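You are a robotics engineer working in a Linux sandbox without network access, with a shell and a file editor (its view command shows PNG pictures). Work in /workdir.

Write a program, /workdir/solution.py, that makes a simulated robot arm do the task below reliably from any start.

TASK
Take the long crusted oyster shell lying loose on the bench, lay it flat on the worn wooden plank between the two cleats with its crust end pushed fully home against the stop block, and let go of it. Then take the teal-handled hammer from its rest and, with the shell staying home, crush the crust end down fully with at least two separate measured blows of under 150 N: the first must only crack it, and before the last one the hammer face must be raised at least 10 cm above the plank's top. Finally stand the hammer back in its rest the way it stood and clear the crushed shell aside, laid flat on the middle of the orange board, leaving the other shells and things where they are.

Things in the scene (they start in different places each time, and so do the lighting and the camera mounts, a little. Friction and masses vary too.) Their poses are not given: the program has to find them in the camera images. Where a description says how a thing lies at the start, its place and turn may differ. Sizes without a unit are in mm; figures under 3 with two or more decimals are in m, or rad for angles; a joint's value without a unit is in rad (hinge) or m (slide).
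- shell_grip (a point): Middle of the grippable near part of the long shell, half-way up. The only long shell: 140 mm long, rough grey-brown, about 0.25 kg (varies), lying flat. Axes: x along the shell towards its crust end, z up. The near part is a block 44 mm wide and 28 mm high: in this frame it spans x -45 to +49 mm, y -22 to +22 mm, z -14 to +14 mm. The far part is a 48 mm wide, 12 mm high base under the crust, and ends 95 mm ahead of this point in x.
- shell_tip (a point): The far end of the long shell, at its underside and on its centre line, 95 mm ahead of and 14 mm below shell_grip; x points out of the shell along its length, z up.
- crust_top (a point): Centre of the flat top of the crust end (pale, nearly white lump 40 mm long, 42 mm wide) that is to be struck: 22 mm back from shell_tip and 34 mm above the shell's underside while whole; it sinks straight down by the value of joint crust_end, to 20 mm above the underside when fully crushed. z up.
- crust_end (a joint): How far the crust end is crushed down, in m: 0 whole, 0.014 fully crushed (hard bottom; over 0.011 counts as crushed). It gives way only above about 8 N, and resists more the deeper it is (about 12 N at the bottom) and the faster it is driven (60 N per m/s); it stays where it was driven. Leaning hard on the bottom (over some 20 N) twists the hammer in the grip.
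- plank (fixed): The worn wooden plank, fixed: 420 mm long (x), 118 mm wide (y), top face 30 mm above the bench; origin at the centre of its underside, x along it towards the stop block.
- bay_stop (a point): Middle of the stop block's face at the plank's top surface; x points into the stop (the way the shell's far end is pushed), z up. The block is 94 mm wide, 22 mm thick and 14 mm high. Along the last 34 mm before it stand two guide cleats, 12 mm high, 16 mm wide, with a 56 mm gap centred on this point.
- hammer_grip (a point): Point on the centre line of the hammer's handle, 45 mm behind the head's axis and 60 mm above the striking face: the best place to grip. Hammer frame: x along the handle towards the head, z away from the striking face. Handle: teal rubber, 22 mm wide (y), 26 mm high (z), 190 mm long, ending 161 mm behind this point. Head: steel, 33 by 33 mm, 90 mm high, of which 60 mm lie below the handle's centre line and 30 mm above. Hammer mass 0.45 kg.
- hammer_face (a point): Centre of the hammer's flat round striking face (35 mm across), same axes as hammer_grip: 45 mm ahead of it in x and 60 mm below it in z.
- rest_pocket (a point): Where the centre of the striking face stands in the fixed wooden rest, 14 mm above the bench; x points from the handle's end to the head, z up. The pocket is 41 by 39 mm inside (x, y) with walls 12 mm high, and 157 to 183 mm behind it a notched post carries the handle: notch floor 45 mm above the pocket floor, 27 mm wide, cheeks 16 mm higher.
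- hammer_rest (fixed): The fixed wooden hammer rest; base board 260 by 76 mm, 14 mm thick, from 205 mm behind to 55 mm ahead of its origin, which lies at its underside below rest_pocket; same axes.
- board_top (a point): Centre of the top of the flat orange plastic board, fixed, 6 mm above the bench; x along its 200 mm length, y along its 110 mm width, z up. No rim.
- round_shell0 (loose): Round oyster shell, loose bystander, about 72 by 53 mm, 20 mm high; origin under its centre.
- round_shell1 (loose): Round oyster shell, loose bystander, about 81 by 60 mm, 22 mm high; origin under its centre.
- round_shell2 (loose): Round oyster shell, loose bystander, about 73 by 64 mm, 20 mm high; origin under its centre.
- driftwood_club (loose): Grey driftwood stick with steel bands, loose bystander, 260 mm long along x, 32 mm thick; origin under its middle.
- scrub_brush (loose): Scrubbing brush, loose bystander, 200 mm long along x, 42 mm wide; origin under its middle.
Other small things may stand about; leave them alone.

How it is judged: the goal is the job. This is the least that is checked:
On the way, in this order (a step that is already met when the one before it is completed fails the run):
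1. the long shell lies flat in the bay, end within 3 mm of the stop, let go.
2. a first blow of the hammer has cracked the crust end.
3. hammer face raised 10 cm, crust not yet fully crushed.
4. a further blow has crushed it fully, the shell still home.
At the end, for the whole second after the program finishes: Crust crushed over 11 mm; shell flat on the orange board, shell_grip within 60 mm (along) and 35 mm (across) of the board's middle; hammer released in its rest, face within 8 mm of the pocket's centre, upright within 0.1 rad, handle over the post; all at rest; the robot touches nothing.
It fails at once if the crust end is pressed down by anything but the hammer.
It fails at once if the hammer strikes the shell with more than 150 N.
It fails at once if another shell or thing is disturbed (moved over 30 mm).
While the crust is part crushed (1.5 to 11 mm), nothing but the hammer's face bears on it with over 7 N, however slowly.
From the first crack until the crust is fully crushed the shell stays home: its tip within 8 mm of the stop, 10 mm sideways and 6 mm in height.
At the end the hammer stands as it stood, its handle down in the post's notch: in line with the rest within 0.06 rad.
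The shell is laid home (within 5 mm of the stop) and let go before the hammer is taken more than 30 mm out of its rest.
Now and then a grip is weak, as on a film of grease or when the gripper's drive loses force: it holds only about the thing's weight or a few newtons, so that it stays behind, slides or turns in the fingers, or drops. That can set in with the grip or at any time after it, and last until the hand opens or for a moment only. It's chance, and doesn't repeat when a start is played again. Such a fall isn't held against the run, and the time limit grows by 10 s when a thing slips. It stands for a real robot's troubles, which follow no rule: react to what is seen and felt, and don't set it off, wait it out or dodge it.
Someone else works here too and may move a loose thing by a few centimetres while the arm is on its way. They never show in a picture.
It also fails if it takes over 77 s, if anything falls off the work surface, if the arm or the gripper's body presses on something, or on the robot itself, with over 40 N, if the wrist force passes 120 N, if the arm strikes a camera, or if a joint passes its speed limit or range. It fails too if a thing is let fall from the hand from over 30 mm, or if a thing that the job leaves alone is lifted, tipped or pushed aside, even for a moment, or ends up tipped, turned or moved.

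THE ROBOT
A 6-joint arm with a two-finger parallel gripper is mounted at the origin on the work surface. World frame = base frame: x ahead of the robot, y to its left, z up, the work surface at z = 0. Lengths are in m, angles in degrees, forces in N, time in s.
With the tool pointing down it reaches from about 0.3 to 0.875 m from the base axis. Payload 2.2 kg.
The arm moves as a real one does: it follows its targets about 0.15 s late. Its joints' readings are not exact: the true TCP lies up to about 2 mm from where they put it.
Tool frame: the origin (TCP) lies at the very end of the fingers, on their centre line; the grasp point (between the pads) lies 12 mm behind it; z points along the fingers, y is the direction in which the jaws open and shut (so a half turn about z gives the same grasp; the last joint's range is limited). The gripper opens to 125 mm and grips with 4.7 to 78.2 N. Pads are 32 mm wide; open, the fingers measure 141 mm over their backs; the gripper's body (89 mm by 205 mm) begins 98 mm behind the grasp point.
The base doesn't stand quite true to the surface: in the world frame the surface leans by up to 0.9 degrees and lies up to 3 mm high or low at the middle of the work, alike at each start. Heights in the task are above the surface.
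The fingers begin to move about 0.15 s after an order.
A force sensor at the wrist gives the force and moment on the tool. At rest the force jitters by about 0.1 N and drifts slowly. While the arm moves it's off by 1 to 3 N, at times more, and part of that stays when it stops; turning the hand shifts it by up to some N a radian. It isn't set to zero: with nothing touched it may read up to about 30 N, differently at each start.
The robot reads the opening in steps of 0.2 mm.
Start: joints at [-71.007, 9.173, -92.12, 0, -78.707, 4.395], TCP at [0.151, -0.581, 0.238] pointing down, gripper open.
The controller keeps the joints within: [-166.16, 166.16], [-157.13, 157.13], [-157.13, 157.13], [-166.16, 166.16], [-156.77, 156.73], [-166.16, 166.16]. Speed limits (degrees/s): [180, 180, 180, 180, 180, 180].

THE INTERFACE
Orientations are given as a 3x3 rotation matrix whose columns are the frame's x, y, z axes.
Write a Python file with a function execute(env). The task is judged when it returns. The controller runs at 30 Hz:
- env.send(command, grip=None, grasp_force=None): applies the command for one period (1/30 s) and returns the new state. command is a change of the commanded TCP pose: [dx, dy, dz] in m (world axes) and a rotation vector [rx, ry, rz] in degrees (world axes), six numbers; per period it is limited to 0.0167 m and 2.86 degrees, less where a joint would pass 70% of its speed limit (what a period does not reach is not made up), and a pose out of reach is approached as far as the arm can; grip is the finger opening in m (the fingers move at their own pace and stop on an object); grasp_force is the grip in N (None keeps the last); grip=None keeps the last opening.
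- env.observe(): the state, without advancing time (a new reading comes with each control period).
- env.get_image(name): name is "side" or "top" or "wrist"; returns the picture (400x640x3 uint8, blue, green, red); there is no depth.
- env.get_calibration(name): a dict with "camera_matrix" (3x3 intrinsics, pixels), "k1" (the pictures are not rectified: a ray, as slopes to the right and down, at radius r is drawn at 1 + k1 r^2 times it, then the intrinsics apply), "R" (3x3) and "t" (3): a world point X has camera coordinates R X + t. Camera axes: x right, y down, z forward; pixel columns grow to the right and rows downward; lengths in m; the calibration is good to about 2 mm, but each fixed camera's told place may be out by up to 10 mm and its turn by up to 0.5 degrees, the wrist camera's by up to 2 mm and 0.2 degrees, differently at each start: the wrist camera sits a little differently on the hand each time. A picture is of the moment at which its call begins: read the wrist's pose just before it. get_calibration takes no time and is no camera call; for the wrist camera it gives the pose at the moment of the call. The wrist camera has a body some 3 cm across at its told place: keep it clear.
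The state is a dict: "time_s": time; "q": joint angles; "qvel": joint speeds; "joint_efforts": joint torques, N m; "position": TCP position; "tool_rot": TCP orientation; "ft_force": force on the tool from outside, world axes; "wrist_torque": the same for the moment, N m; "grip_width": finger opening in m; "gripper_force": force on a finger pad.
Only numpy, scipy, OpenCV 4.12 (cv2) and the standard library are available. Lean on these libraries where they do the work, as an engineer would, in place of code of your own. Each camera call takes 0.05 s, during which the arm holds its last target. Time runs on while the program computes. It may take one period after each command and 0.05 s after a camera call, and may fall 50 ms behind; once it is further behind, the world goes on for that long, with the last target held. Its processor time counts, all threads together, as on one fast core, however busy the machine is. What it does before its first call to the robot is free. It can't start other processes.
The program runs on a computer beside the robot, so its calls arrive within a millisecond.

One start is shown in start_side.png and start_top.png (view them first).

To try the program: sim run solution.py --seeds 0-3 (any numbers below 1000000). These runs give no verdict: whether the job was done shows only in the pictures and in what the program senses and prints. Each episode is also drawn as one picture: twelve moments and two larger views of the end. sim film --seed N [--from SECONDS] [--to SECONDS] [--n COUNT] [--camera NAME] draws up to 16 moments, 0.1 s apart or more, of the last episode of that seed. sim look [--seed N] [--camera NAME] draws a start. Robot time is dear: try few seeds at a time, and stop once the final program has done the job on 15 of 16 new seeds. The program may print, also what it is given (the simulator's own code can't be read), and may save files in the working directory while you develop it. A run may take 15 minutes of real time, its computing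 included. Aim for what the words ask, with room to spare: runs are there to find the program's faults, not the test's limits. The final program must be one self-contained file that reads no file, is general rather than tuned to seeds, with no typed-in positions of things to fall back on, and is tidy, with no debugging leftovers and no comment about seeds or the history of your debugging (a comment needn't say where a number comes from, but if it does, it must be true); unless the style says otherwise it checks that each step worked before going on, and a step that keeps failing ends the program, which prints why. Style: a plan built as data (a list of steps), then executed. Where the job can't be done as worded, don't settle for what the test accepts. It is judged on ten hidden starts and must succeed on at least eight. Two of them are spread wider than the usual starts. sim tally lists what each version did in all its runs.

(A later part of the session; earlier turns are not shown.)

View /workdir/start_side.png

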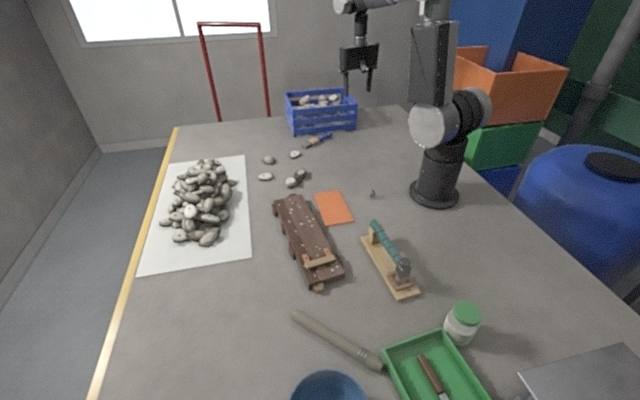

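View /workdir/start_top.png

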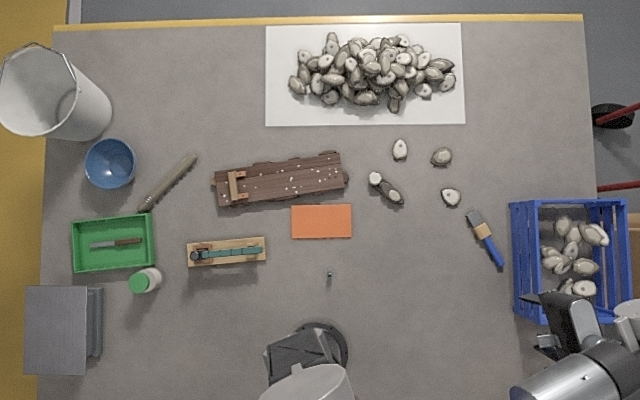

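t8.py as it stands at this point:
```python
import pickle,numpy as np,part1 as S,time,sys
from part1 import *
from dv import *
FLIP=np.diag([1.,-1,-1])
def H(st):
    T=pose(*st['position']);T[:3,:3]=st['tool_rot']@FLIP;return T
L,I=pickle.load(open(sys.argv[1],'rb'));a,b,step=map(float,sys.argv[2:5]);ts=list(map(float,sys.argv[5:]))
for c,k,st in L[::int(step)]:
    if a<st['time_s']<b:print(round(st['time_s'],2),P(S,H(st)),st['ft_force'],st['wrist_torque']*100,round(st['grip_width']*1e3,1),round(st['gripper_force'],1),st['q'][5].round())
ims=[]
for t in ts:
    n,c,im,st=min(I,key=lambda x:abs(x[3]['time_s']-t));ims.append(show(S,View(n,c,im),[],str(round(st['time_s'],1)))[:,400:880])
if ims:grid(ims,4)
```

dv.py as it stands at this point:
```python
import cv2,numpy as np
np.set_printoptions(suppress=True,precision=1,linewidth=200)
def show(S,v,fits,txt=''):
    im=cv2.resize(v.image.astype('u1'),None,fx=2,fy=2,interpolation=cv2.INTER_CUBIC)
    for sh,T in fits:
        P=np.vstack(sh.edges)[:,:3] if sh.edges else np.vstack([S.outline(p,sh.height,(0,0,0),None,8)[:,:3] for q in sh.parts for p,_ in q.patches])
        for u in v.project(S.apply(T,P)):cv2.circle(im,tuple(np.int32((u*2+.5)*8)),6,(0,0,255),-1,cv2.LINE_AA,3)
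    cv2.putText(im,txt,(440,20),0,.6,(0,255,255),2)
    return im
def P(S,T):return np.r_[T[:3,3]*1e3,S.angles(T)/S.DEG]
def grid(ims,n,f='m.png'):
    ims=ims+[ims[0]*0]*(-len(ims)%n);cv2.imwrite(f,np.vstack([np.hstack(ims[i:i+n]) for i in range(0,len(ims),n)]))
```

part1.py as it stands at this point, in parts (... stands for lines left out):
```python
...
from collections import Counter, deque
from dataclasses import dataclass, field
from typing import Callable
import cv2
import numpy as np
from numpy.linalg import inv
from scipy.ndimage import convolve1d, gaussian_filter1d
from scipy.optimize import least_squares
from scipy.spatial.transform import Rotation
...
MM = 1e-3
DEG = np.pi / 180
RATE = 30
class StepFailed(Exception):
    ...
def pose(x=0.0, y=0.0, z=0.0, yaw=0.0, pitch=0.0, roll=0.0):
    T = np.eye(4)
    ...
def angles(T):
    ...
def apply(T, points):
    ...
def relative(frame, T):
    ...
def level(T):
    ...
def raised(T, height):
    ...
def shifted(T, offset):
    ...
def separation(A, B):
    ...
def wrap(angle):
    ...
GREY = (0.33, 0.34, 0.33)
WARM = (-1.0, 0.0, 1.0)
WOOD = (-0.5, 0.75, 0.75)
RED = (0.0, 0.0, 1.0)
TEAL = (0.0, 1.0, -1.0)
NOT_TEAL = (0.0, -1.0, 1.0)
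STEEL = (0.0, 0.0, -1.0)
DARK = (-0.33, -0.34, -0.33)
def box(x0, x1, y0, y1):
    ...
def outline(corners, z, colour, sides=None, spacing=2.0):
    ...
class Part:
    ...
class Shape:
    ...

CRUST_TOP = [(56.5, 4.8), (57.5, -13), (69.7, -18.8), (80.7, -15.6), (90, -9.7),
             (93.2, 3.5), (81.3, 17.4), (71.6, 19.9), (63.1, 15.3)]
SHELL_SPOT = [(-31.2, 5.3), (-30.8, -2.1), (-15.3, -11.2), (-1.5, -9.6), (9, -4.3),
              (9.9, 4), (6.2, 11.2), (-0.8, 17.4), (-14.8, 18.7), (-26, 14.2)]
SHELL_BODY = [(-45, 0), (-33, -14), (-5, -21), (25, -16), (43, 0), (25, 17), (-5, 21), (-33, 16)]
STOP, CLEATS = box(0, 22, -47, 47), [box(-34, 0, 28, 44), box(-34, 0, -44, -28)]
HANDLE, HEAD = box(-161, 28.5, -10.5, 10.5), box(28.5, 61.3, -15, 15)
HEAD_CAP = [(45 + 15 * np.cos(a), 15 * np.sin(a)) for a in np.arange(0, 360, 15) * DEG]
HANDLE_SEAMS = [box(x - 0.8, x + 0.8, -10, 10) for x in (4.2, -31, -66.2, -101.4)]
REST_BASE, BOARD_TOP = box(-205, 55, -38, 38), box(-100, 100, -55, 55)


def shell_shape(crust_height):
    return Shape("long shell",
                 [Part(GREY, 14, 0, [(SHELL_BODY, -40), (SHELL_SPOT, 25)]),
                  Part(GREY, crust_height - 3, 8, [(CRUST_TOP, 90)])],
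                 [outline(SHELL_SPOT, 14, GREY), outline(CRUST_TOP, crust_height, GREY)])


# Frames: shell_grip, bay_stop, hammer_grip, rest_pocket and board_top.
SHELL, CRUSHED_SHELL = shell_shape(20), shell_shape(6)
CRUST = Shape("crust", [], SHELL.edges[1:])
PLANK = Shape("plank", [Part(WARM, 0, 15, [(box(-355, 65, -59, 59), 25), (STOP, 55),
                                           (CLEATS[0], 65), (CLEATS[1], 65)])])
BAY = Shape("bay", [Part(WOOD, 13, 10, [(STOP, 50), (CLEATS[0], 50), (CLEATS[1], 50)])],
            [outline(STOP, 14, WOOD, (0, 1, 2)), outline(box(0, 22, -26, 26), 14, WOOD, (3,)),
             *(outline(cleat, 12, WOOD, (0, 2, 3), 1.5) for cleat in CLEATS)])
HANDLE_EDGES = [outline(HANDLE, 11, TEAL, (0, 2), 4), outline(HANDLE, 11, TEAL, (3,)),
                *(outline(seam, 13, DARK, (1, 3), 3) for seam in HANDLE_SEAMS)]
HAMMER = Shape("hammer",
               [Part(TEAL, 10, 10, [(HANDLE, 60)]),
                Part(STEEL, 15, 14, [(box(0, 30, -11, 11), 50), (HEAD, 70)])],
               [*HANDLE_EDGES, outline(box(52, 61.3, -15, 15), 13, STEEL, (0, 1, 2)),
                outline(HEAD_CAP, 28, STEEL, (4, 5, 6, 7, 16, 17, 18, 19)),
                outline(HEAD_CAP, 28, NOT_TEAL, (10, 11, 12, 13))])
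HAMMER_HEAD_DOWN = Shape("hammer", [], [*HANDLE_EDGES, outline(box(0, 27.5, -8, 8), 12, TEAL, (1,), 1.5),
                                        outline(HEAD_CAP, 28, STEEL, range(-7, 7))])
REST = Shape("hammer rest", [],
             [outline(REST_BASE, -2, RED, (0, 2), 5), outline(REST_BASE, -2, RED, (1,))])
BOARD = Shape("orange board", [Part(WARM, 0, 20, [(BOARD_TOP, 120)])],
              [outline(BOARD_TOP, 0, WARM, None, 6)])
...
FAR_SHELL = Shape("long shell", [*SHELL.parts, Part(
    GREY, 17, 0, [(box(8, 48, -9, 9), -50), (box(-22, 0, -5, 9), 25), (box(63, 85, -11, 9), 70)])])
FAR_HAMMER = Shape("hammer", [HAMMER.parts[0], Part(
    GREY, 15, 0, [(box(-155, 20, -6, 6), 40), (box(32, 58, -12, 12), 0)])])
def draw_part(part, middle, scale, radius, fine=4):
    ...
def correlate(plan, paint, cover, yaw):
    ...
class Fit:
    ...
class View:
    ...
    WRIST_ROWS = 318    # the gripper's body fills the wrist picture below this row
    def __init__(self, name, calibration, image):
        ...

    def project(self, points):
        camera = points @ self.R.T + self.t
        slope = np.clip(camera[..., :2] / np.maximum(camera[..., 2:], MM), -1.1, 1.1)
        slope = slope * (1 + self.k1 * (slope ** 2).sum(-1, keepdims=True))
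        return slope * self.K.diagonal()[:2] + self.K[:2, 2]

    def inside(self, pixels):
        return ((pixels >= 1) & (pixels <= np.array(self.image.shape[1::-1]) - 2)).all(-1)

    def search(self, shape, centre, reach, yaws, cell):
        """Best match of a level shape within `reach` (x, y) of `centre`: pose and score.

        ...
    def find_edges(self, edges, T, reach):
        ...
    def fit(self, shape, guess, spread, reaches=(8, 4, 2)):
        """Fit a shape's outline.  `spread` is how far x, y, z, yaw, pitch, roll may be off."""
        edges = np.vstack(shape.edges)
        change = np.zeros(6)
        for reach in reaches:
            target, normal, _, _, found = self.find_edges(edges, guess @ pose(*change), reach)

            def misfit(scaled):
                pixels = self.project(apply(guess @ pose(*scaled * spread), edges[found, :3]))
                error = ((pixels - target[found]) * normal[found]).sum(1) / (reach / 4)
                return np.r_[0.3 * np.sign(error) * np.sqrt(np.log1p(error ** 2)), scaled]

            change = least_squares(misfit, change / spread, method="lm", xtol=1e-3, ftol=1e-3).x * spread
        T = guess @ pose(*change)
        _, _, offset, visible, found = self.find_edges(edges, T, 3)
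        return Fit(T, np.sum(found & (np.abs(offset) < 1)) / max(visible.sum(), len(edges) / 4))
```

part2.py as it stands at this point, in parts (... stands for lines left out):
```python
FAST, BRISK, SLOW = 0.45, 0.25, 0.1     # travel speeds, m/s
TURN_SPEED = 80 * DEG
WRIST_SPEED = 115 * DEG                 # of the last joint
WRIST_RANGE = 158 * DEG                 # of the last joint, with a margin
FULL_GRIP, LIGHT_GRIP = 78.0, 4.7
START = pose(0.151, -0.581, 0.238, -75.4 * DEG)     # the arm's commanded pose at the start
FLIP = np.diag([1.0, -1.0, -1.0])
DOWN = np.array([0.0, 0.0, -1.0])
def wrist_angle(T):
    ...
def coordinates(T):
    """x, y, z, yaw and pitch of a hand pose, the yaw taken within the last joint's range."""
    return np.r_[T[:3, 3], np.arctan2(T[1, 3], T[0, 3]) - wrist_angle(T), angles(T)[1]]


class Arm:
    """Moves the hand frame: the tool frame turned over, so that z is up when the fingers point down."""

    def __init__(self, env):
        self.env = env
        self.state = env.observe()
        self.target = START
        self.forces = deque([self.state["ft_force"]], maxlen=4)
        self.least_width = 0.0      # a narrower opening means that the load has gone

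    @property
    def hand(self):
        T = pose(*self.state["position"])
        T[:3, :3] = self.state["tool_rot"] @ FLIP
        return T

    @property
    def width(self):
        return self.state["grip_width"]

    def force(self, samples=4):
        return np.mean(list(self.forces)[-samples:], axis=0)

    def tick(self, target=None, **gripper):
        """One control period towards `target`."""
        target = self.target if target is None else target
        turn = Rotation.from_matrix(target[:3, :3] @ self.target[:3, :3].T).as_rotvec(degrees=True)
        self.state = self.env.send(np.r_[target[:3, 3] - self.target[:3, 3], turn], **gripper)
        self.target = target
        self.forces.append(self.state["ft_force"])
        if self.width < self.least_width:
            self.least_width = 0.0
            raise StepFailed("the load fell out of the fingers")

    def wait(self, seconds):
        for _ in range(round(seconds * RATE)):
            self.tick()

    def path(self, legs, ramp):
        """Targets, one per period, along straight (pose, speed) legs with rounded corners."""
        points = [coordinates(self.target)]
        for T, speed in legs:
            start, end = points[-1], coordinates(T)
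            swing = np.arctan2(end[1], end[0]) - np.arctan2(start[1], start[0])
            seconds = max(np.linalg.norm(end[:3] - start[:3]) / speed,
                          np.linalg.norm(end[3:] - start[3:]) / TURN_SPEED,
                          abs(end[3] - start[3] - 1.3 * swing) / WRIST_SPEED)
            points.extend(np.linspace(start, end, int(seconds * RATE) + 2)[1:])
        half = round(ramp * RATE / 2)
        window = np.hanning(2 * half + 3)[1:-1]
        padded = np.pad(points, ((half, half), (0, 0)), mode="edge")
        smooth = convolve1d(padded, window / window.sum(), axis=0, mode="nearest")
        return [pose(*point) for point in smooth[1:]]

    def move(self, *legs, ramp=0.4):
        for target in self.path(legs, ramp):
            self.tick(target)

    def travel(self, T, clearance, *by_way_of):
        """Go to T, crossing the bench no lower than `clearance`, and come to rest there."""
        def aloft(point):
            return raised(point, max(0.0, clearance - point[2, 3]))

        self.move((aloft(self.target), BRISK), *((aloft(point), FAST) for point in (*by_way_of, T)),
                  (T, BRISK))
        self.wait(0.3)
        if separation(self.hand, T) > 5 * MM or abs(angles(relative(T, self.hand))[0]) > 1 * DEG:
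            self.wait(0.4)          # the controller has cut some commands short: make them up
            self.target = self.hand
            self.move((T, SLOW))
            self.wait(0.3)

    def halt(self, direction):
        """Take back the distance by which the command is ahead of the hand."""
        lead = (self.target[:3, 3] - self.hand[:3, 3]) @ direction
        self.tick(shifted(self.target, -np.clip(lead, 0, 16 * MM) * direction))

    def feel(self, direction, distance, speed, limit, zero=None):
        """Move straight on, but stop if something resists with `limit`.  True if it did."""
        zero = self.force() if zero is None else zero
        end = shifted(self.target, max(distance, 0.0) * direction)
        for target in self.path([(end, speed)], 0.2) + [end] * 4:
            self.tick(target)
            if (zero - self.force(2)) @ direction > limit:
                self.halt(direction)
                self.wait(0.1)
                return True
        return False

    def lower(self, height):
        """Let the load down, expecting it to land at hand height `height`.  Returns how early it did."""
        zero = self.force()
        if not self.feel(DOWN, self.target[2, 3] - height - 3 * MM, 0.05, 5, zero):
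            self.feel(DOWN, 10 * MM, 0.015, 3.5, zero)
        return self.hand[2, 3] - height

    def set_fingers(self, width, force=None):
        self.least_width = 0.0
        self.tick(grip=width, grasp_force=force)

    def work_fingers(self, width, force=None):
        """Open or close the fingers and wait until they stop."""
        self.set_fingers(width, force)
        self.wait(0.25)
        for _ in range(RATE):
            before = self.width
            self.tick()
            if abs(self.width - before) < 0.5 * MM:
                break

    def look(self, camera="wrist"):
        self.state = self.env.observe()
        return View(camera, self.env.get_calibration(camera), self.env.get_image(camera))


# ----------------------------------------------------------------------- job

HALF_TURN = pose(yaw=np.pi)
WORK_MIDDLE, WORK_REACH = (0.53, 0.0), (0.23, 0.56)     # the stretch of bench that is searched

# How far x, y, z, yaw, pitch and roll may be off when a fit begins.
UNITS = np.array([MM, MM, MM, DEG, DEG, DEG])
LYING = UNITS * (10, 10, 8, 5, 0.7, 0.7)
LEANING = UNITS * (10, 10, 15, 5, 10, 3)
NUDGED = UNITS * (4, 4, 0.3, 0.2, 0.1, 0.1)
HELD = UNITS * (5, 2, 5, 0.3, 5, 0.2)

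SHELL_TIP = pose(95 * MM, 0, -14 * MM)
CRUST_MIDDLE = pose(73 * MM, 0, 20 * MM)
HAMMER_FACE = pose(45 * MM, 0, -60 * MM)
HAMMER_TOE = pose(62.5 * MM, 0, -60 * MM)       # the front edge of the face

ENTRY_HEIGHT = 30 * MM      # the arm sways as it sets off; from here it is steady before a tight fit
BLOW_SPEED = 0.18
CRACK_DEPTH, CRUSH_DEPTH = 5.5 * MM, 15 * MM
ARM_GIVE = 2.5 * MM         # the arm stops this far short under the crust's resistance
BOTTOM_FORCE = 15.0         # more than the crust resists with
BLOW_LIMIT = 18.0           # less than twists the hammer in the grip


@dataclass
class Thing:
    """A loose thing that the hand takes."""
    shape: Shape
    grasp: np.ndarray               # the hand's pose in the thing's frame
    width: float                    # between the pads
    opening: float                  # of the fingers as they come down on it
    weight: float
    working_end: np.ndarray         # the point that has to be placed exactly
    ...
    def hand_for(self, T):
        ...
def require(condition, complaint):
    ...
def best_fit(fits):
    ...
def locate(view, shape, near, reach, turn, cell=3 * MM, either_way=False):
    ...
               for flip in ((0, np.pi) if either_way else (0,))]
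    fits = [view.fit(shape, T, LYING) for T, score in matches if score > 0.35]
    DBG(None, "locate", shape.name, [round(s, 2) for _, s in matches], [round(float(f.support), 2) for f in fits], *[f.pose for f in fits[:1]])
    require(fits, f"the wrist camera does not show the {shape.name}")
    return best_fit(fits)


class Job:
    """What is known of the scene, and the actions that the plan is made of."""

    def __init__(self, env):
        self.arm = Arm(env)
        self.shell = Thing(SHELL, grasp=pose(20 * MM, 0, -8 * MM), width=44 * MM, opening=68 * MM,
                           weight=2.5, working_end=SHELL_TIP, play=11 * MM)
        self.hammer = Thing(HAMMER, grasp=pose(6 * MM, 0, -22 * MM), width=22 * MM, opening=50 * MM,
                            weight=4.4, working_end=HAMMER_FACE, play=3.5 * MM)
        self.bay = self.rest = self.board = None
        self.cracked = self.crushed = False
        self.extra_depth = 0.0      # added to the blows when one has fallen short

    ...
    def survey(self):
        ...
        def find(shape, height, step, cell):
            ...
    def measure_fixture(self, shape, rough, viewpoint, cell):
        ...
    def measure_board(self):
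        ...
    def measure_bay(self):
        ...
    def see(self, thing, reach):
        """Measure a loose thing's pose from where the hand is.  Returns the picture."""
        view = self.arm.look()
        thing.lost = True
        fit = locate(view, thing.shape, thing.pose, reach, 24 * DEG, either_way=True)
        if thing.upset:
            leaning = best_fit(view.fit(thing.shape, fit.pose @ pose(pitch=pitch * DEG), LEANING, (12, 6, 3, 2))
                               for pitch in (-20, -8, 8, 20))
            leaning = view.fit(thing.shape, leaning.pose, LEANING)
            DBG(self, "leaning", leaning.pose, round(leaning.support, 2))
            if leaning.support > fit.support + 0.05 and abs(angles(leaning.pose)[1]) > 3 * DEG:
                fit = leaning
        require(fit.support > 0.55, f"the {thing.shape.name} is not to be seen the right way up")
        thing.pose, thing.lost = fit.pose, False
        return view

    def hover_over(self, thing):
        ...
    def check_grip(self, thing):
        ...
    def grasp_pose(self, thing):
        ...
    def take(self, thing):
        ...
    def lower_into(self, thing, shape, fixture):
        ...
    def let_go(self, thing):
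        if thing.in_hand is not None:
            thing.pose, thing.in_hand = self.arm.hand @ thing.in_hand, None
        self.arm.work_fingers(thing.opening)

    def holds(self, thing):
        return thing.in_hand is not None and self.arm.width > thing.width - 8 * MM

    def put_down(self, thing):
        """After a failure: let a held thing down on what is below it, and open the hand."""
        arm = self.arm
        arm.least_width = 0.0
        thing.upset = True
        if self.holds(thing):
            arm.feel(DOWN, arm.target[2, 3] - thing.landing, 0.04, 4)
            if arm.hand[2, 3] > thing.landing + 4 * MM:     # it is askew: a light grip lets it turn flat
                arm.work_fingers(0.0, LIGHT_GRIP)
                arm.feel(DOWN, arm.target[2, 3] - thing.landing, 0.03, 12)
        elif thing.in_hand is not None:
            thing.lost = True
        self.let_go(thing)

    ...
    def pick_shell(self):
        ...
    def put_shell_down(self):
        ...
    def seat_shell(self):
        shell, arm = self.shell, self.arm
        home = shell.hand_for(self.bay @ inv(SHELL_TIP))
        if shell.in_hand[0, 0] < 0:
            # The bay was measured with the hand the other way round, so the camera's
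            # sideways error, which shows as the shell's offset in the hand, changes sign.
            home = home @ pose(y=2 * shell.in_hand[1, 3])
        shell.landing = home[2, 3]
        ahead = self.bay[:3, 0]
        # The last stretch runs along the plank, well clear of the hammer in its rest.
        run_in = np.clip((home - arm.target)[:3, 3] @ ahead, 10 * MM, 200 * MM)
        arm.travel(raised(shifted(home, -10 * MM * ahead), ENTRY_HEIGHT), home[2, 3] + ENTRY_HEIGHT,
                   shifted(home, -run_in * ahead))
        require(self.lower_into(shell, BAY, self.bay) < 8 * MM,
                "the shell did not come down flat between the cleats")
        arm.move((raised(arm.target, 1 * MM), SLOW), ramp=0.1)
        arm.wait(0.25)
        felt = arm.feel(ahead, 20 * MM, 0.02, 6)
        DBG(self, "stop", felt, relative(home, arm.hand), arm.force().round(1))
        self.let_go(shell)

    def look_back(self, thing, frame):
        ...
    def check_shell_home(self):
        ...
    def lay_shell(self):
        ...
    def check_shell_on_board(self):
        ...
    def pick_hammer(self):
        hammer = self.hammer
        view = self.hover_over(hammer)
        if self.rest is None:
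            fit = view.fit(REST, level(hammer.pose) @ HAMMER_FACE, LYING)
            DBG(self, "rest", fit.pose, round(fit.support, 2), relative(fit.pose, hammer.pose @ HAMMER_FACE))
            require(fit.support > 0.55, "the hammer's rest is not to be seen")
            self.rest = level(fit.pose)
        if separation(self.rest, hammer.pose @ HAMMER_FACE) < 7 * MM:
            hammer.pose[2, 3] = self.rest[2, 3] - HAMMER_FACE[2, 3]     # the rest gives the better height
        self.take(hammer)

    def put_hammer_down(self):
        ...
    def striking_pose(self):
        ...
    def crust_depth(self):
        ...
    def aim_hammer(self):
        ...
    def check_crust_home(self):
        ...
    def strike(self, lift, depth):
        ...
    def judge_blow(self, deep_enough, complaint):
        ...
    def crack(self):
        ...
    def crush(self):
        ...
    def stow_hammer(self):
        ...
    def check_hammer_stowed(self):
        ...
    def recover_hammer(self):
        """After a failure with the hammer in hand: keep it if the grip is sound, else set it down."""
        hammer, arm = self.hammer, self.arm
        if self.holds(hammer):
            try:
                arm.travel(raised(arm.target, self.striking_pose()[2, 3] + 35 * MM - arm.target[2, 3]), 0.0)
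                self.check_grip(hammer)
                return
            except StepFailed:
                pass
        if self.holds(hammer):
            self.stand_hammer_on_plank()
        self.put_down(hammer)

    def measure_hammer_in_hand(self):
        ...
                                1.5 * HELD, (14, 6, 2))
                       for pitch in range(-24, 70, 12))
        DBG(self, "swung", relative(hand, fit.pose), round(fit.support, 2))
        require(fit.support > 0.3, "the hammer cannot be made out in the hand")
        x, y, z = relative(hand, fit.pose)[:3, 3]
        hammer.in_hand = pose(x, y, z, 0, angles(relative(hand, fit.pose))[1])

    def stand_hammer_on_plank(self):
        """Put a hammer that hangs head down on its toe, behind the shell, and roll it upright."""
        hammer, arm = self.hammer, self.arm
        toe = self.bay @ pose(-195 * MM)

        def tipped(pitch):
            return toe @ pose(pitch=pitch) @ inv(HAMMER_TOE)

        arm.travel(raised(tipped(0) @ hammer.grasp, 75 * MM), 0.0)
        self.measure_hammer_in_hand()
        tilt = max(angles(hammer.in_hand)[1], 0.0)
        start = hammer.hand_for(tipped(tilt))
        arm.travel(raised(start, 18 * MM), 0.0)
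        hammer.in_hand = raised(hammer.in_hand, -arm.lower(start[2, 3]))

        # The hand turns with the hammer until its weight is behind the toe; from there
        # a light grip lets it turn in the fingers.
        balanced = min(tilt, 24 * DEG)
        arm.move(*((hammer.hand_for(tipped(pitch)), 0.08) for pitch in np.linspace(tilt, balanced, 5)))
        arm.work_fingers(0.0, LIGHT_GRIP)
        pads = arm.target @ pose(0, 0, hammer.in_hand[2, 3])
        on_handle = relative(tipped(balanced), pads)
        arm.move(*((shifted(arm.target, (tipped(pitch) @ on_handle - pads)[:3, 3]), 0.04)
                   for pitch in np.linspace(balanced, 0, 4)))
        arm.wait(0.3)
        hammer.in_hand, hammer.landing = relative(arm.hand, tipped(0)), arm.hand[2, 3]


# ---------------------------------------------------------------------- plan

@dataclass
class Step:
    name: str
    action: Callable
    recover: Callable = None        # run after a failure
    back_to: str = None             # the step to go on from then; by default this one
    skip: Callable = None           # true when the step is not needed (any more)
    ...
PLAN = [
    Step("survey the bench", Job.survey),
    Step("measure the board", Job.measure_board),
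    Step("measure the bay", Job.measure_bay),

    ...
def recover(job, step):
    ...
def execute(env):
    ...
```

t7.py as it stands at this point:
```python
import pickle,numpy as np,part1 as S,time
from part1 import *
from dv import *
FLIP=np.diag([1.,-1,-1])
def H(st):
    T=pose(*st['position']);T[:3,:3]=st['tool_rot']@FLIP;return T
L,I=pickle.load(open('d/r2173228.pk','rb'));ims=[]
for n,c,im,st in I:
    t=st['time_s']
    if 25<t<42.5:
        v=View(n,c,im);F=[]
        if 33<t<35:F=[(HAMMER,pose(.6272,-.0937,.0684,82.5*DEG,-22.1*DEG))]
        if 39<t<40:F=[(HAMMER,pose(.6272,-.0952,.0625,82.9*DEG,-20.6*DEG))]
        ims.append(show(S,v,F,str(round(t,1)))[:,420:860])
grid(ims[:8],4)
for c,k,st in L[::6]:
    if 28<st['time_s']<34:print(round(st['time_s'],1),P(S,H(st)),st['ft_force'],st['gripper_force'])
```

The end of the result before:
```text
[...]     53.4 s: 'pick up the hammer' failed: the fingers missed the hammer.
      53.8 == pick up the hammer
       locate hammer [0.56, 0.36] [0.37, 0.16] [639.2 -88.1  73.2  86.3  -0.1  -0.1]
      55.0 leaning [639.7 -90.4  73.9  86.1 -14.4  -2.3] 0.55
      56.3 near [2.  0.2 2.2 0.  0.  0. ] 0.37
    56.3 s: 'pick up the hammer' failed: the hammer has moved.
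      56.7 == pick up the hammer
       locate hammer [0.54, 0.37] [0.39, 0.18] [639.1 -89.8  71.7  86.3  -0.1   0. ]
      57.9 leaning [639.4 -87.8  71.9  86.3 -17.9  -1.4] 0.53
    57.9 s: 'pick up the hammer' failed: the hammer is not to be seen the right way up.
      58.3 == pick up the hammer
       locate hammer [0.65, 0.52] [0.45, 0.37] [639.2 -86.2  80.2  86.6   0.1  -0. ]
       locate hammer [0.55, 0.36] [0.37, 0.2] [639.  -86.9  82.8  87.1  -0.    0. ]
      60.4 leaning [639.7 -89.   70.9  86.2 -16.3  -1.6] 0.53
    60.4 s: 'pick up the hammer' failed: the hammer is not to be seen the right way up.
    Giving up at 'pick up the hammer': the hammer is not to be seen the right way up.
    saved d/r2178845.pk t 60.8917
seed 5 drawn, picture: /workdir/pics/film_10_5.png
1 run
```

```bash
cd /workdir; python3 t8.py d/r2178845.pk 38 44 8 37.7 45.1 46.6 50.2 51.4 55 56.3 60.4
```

View /workdir/m.png

```text
38.01 [638.8 -75.5 142.6  86.1   0.    0. ] [  2.3 -15.   -5.9] [-97.7 -21.5  54.8] 22.1 4.7 -89.0
38.27 [642.1 -35.1 123.9  86.1  -0.    0. ] [  3.2 -14.1  -7.4] [-64.9 -18.7  55.2] 22.1 4.7 -85.0
38.54 [643.2  -8.9 111.3  86.2  -0.    0. ] [  2.2 -14.2  -6.9] [-75.  -22.5  54.9] 22.1 4.7 -83.0
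38.81 [643.3  -9.3 111.1  86.1  -0.   -0. ] [  2.3 -14.2  -6.7] [-82.4 -21.3  56. ] 22.1 4.7 -83.0
39.08 [643.6  -9.3 106.4  86.1  -0.   -0.1] [  2.6 -14.5  -5.8] [-79.5 -23.4  55.3] 22.1 4.7 -83.0
39.34 [642.5  -9.2  96.1  86.1   0.    0.1] [  1.9 -13.7  -4.7] [-82.8 -15.5  55. ] 22.1 4.7 -83.0
39.61 [643.2  -9.   96.1  86.1   0.   -0. ] [  1.2 -13.9  -3.2] [-86.7  18.9  53.5] 22.1 4.7 -83.0
39.88 [643.4  -8.8  95.9  86.1   0.   -0. ] [  0.5 -13.5  -0.5] [-69.9  36.6  53.4] 22.1 4.7 -83.0
40.14 [643.   -7.8  95.6  86.6  -2.6  -0. ] [  3.  -12.1  -0.8] [-68.5 -14.4  53.3] 22.1 4.7 -86.0
40.41 [641.5 -24.1  95.9  86.3 -14.7   0.1] [  1.4 -15.4  -3.9] [-102.   -23.9   54.8] 22.1 4.7 -100.0
40.67 [639.9 -43.9  90.8  85.8 -27.    0.3] [  2.3 -16.5  -5.1] [-181.9  -11.7   58. ] 22.1 4.7 -112.0
40.94 [640.5 -43.6  91.7  86.1 -29.9   0. ] [  2.6 -15.9  -7.7] [-241.1  -14.5   50. ] 22.1 4.7 -115.0
41.21 [641.  -42.5  93.2  86.3 -30.1  -0.1] [  2.2 -16.   -8.5] [-245.   -17.6   48.6] 22.1 4.7 -115.0
41.48 [640.8 -44.9  92.4  86.2 -30.2  -0. ] [  2.4 -15.1  -7.3] [-203.1  -20.9   49.7] 22.1 4.7 -115.0
41.74 [640.4 -52.9  89.   86.1 -30.2  -0. ] [  1.3 -16.4  -3.6] [-176.     0.8   63.2] 22.1 4.7 -115.0
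42.01 [639.7 -61.5  83.4  86.1 -30.1  -0. ] [  1.3 -18.3  -2.3] [-190.1  -12.9   55.9] 22.1 4.7 -116.0
42.27 [639.1 -69.   76.9  86.1 -30.1   0. ] [  1.4 -18.8  -2.7] [-208.5  -12.2   56.1] 22.1 4.7 -117.0
42.54 [638.9 -72.6  74.1  86.2 -30.2   0. ] [  0.5 -18.4   2.2] [-144.9    1.9   68.6] 22.1 4.7 -117.0
42.81 [638.9 -72.7  73.9  86.2 -30.2  -0. ] [  0.2 -18.4   2.7] [-137.5    9.8   72.4] 22.1 4.7 -117.0
43.08 [639.  -72.7  73.9  86.2 -30.2  -0. ] [  0.5 -18.5   2.6] [-137.2   10.7   72.4] 22.1 4.7 -117.0
43.34 [639.2 -72.8  73.7  86.2 -30.2  -0. ] [  2.  -16.5  -3.1] [-180.2  -14.1   50.9] 23.0 0.1 -117.0
43.61 [639.  -72.6  72.1  86.1 -30.2   0. ] [  2.3 -16.3  -4.5] [-184.1  -20.9   47.7] 49.8 0.0 -117.0
43.88 [637.8 -72.8  73.6  86.  -30.1   0.2] [  2.2 -16.   -5.4] [-194.1  -17.7   51. ] 50.0 0.0 -117.0
```

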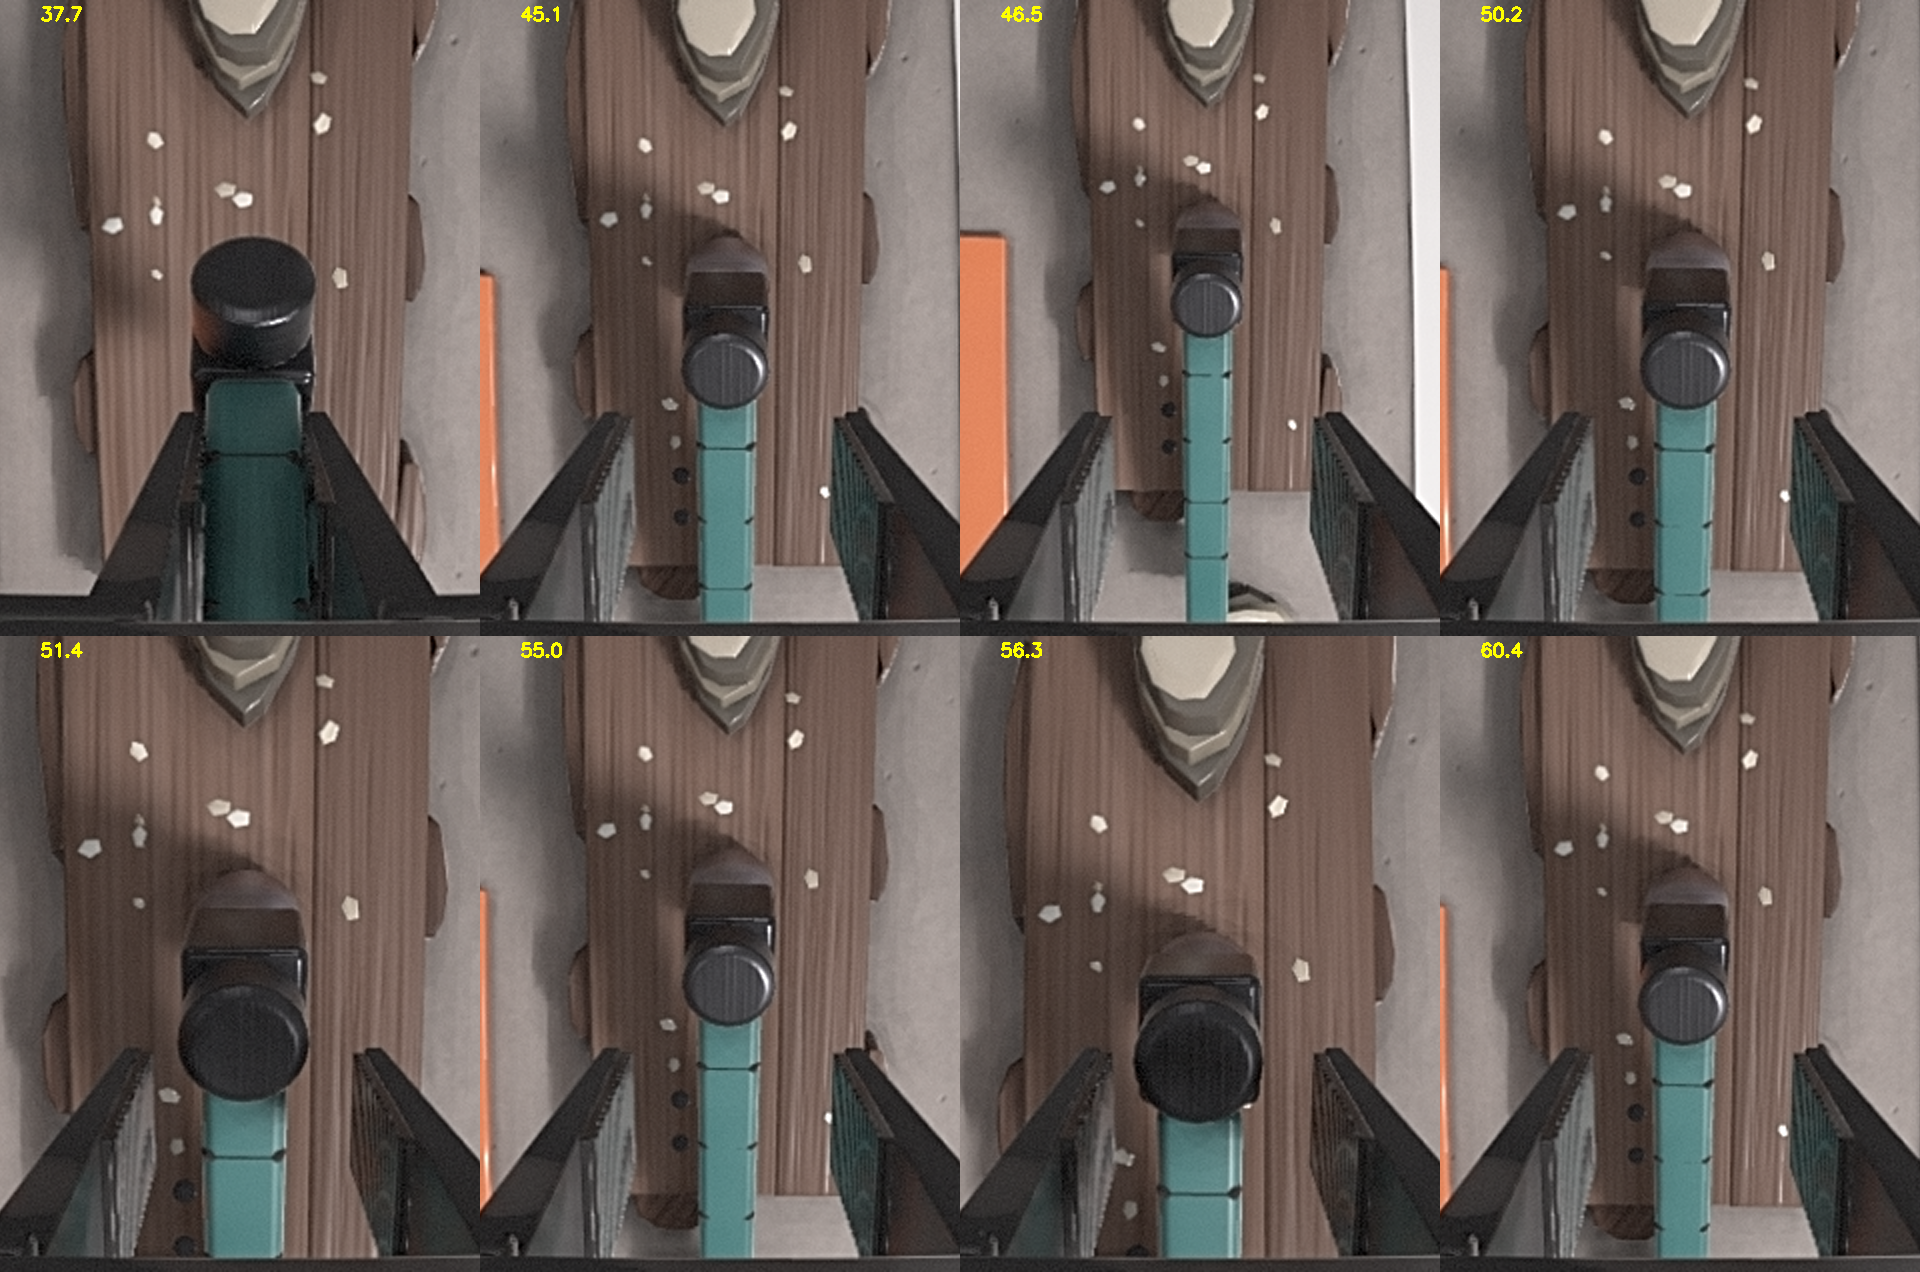

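```bash
cd /workdir; python3 - <<'E'
s=open('part1.py').read()
def rep(a,b):
    global s
    assert s.count(a)==1,a
    s=s.replace(a,b)
a=s.index("        change = np.zeros(6)");b=s.index("        T = guess @ pose(*change)")
s=s[:a]+'''        change = np.zeros(6)        # in units of the spread
        for reach in reaches:
            target, normal, _, _, found = self.find_edges(edges, guess @ pose(*change * spread), reach)

            def error(change):
                pixels = self.project(apply(guess @ pose(*change * spread), edges[found, :3]))
                return ((pixels - target[found]) * normal[found]).sum(1) / (reach / 4)

            def misfit(trial):
                """Linearised errors under a Cauchy loss, and the pull back to the guess."""
                errors = start + slopes @ (trial - change)
                return np.r_[0.3 * np.sign(errors) * np.sqrt(np.log1p(errors ** 2)), trial]

            start = error(change)
            slopes = np.column_stack([(error(change + step) - start) / 0.01 for step in 0.01 * np.eye(6)])
            change = least_squares(misfit, change, method="lm", xtol=1e-3, ftol=1e-3).x
'''+s[b:]
rep("T = guess @ pose(*change)\n","T = guess @ pose(*change * spread)\n")
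rep("    def inside(self, pixels):",'''    def slid(self, T, point, distance):
        """T moved towards the camera along the line of sight to its `point`."""
        sight = -self.R.T @ self.t - apply(T, point)
        return shifted(T, distance * sight / np.linalg.norm(sight))

    def inside(self, pixels):''')
open('part1.py','w').write(s)

s=open('part2.py').read()
a=s.index("    def stand_hammer_on_plank");b=s.index("\n\n# ---------------------------------------------------------------------- plan")
s=s[:a]+'''    def roll_hammer_into_rest(self):
        """Put a hammer that hangs head down into the pocket toe first, and turn the hand to level it."""
        hammer, arm = self.hammer, self.arm

        def tipped(pitch):
            """The steeper the head, the further back its toe has to be to clear the pocket's wall."""
            return self.rest @ pose(HAMMER_TOE[0, 3] - HAMMER_FACE[0, 3] - 22 * MM * pitch, pitch=pitch) @ inv(HAMMER_TOE)

        above = raised(tipped(0) @ hammer.grasp, 62 * MM)
        arm.travel(above, self.striking_pose()[2, 3] + 40 * MM)
        self.measure_hammer_in_hand()
        tilt = max(angles(hammer.in_hand)[1], 0.0)
        start = hammer.hand_for(tipped(tilt))
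        arm.travel(raised(start, ENTRY_HEIGHT), 0.0)
        early = arm.lower(start[2, 3])
        DBG(self, "toe landed", round(early * 1e3, 1))
        arm.move(*((raised(hammer.hand_for(tipped(pitch)), early + 2 * MM), 0.07)
                   for pitch in np.linspace(tilt, 0, 6)))
        arm.wait(0.3)
        hammer.landing = hammer.hand_for(tipped(0))[2, 3] + min(early, 0.0) - 3 * MM
'''+s[b:]
rep("self.stand_hammer_on_plank()","self.roll_hammer_into_rest()")
rep("""            leaning = best_fit(view.fit(thing.shape, fit.pose @ pose(pitch=pitch * DEG), LEANING, (12, 6, 3, 2))
                               for pitch in (-20, -8, 8, 20))
            leaning = view.fit(thing.shape, leaning.pose, LEANING)
""","""            leaning = fit_leaning(view, thing, fit.pose)
""")
rep("""class Job:
""",'''def fit_leaning(view, thing, near):
    """Fit a thing of unknown height and pitch, starting from poses that all keep its landmark in place."""
    pivot = pose(*thing.landmark)
    starts = [view.slid(near @ pivot @ pose(pitch=pitch * DEG) @ inv(pivot), thing.landmark, nearer * MM)
              for pitch in (-20, -12, -4, 4, 12, 20) for nearer in (-15, 0, 15)]
    best = best_fit(view.fit(thing.shape, start, LEANING, (14, 6, 2)) for start in starts)
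    return view.fit(thing.shape, best.pose, LEANING, (4, 2))


class Job:
''')
rep("    working_end: np.ndarray ","    landmark: tuple                 # its most telling point, seen from above\n    working_end: np.ndarray ")
rep("weight=2.5, working_end","weight=2.5, landmark=(30 * MM, 0, 17 * MM), working_end")
rep("weight=4.4, working_end","weight=4.4, landmark=(45 * MM, 0, 28 * MM), working_end")
rep("""        require(self.lower_into(shell, BAY, self.bay) < 8 * MM,
                "the shell did not come down flat between the cleats")
""","""        early = self.lower_into(shell, BAY, self.bay)
        require(early < 8 * MM, "the shell did not come down flat between the cleats")
        if early > 4 * MM:
            self.flatten(shell)
            arm.work_fingers(0.0, FULL_GRIP)
""")
rep("""            if arm.hand[2, 3] > thing.landing + 4 * MM:     # it is askew: a light grip lets it turn flat
                arm.work_fingers(0.0, LIGHT_GRIP)
                arm.feel(DOWN, arm.target[2, 3] - thing.landing, 0.03, 12)
""","""            if arm.hand[2, 3] > thing.landing + 4 * MM:
                self.flatten(thing)
""")
rep("    def put_down(self, thing):",'''    def flatten(self, thing):
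        """A thing that has landed on one end turns flat when it is let down in a light grip."""
        self.arm.work_fingers(0.0, LIGHT_GRIP)
        self.arm.feel(DOWN, self.arm.target[2, 3] - thing.landing, 0.03, 10)

    def put_down(self, thing):''')
open('part2.py','w').write(s)
E
cat part1.py part2.py dbg.py > lib.py
cat > t10.py <<'E'
import pickle,time,lib as S
from lib import *
from dv import *
class E:
    def observe(s):return {'ft_force':0}
job=Job(E());ims=[]
for f,ts,near in(('d/r2178845.pk',(45.1,47.6,50.2,55,57.9,60.4),pose(.6387,-.085,.085,86*DEG)),('d/r2173228.pk',(34.6,39.5,44.3),pose(.628,-.087,.09,82*DEG)),('d/r2178845.pk',(29.9,),pose(.378,.333,.07,82*DEG))):
  L,I=pickle.load(open(f,'rb'))
  for t in ts:
    n,c,im,st=min(I,key=lambda x:abs(x[3]['time_s']-t));v=View(n,c,im)
    t0=time.process_time();fit=locate(v,HAMMER,near,.06,24*DEG,either_way=True);t1=time.process_time();l=fit_leaning(v,job.hammer,fit.pose)
    print(t,P(S,l.pose),round(l.support,2),round(t1-t0,2),round(time.process_time()-t1,2));ims.append(show(S,v,[(HAMMER,l.pose)])[:,450:850])
grid(ims,5)
E
python3 t10.py
```

View /workdir/m.png

```text
   locate hammer [0.55, 0.36] [0.41, 0.18] [638.6 -85.5  91.2  87.1   0.2  -0. ]
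45.1 [639.9 -68.9  81.9  86.4 -16.   -1.1] 0.55 0.34 0.58
   locate hammer [0.54, 0.36] [0.38, 0.15] [638.4 -85.6  90.3  87.1   0.2  -0. ]
47.6 [639.9 -69.3  80.1  86.6 -15.4  -1.1] 0.54 0.29 0.62
   locate hammer [0.54, 0.37] [0.39, 0.16] [638.4 -85.5  89.9  87.    0.2  -0.1]
50.2 [640.1 -68.3  83.6  86.3 -15.9  -1.5] 0.56 0.31 0.65
   locate hammer [0.55, 0.36] [0.33, 0.19] [638.9 -86.6  82.6  87.    0.   -0.1]
55 [639.8 -86.3  73.4  86.1 -10.5  -1.6] 0.48 0.31 0.64
   locate hammer [0.54, 0.36] [0.39, 0.16] [639.  -86.7  84.6  87.    0.    0. ]
57.9 [638.6 -96.8  85.   87.    6.4   0.6] 0.49 0.31 0.63
   locate hammer [0.55, 0.36] [0.38, 0.16] [639.  -86.3  85.5  87.2   0.   -0. ]
60.4 [639.6 -84.8  76.5  86.3 -15.3  -1.2] 0.5 0.29 0.6
   locate hammer [0.52, 0.35] [0.44, 0.11] [628.2 -86.1  80.6  83.   -0.    0. ]
34.6 [631.  -66.2  76.6  82.3 -32.6  -1.1] 0.51 0.31 0.62
   locate hammer [0.54, 0.36] [0.38, 0.09] [628.1 -87.4  79.9  83.6  -0.1   0.1]
39.5 [628.5 -85.4  55.   82.7  -8.6   0.3] 0.58 0.31 0.63
   locate hammer [0.53, 0.36] [0.4, 0.1] [628.2 -87.4  80.3  84.   -0.1   0.1]
44.3 [628.6 -85.   56.6  83.2  -9.3   0.4] 0.53 0.3 0.59
   locate hammer [0.72, 0.56] [0.78, 0.39] [377.8 333.5  69.5  82.4  -0.2  -0.1]
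29.9 [378.1 334.4  72.9  82.3  -3.   -0.5] 0.84 0.3 0.58
```

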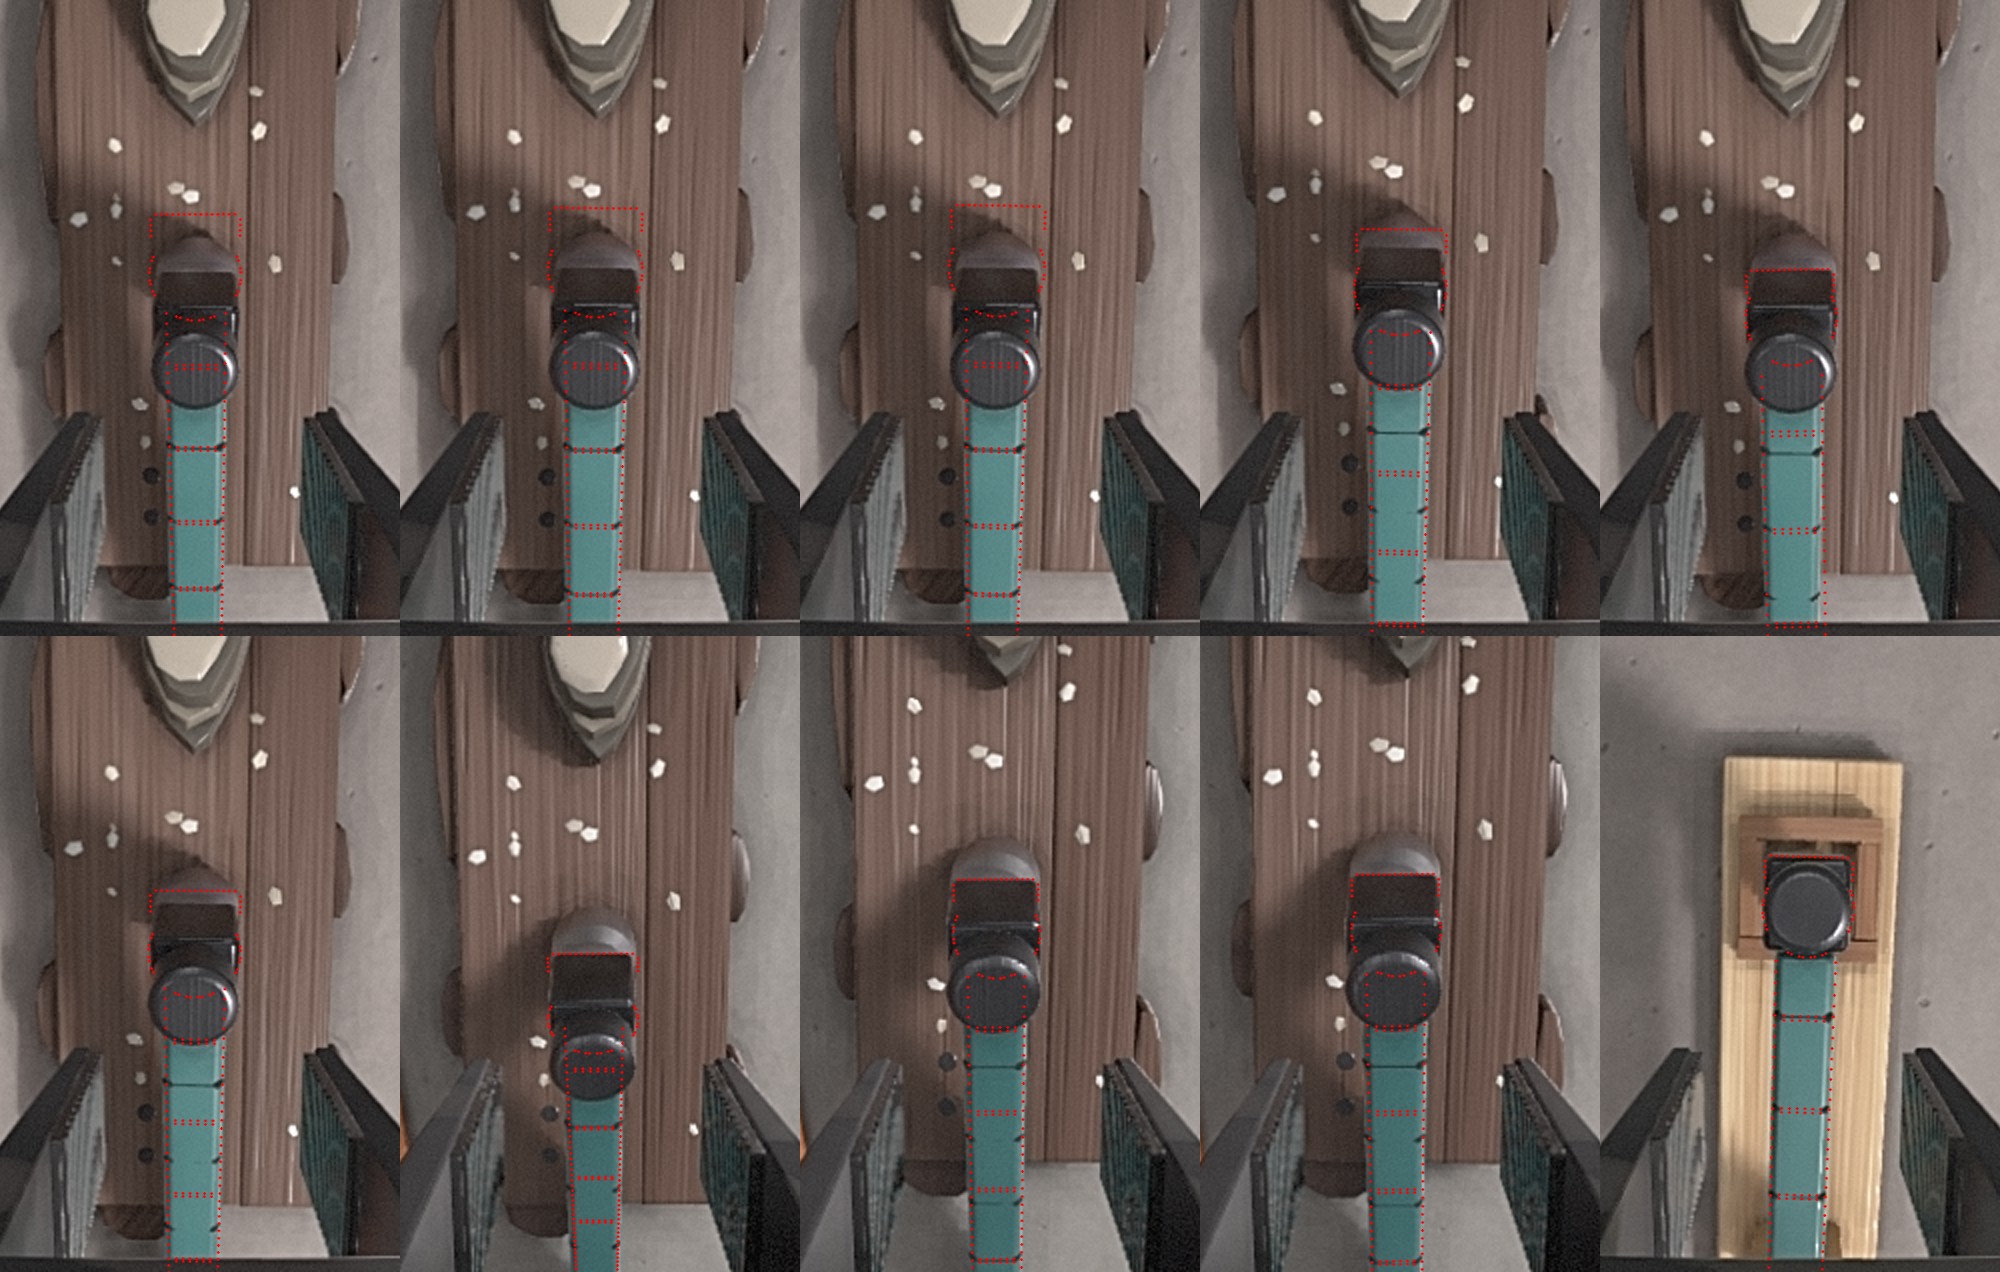

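```bash
cd /workdir; python3 - <<'E'
s=open('part1.py').read()
a="Part(STEEL, 15, 14, [(box(0, 30, -11, 11), 50), (HEAD, 70)])"
assert a in s
s=s.replace(a,"Part(TEAL, 22, 0, [(box(5, 29, -9, 9), 50), (box(29, 55, -9, 9), 0)])")
s=s.replace("HANDLE, HEAD = box(-161, 28.5, -10.5, 10.5), box(28.5, 61.3, -15, 15)","HANDLE = box(-161, 28.5, -10.5, 10.5)")
open('part1.py','w').write(s)
s=open('part2.py').read()
s=s.replace("abs(angles(leaning.pose)[1]) > 3 * DEG","abs(angles(leaning.pose)[1]) > 6 * DEG")
a="            hammer.pose[2, 3] = self.rest[2, 3] - HAMMER_FACE[2, 3]     # the rest gives the better height\n"
assert a in s
s=s.replace(a,a+"            hammer.upset = False\n")
open('part2.py','w').write(s)
E
cat part1.py part2.py dbg.py > lib.py; python3 t10.py
```

```text
   locate hammer [0.66, 0.65] [0.52, 0.27] [ 637.2 -109.5   83.9   86.9   -0.1   -0. ]
45.1 [ 638.1 -100.9   76.2   86.3  -16.2   -1.8] 0.84 0.33 0.59
   locate hammer [0.65, 0.65] [0.44, 0.31] [ 637.3 -109.1   85.2   86.8   -0.1   -0. ]
47.6 [ 638.1 -101.9   73.7   86.4  -15.7   -1.9] 0.87 0.28 0.58
   locate hammer [0.65, 0.65] [0.51, 0.34] [ 637.1 -109.    85.6   86.6   -0.1   -0. ]
50.2 [ 638.  -101.8   74.3   86.3  -15.8   -1.8] 0.85 0.3 0.59
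   locate hammer [0.65, 0.66] [0.47, 0.3] [ 637.6 -109.8   79.7   86.7   -0.3   -0. ]
55 [ 638.8 -101.5   74.7   86.2  -15.8   -2.4] 0.81 0.28 0.6
   locate hammer [0.64, 0.64] [0.52, 0.31] [ 638.  -108.4   87.2   86.8   -0.2   -0. ]
57.9 [ 638.6 -101.6   74.5   86.3  -16.    -1.9] 0.8 0.31 0.59
   locate hammer [0.64, 0.65] [0.48, 0.27] [ 637.9 -109.7   83.5   86.8   -0.1   -0.1]
60.4 [ 638.8 -101.    76.    86.3  -16.1   -2.3] 0.79 0.32 0.65
   locate hammer [0.6, 0.58] [0.4, 0.2] [ 624.8 -104.    88.7   82.     0.1   -0.1]
34.6 [627.  -95.4  64.1  82.5 -21.5  -1.6] 0.75 0.32 0.58
   locate hammer [0.64, 0.63] [0.48, 0.23] [ 626.2 -103.9   84.4   83.9   -0.1   -0.1]
39.5 [627.4 -94.8  64.   82.9 -20.9  -1.6] 0.8 0.28 0.58
   locate hammer [0.64, 0.62] [0.45, 0.18] [ 626.2 -103.7   85.4   83.9   -0.1   -0. ]
44.3 [627.6 -93.9  66.8  83.4 -21.5  -1.9] 0.76 0.28 0.54
   locate hammer [0.8, 0.74] [0.63, 0.55] [382.8 369.6  73.5  82.2  -0.2   0.1]
29.9 [382.6 369.9  76.1  82.2  -2.    0.8] 0.64 0.26 0.66
```

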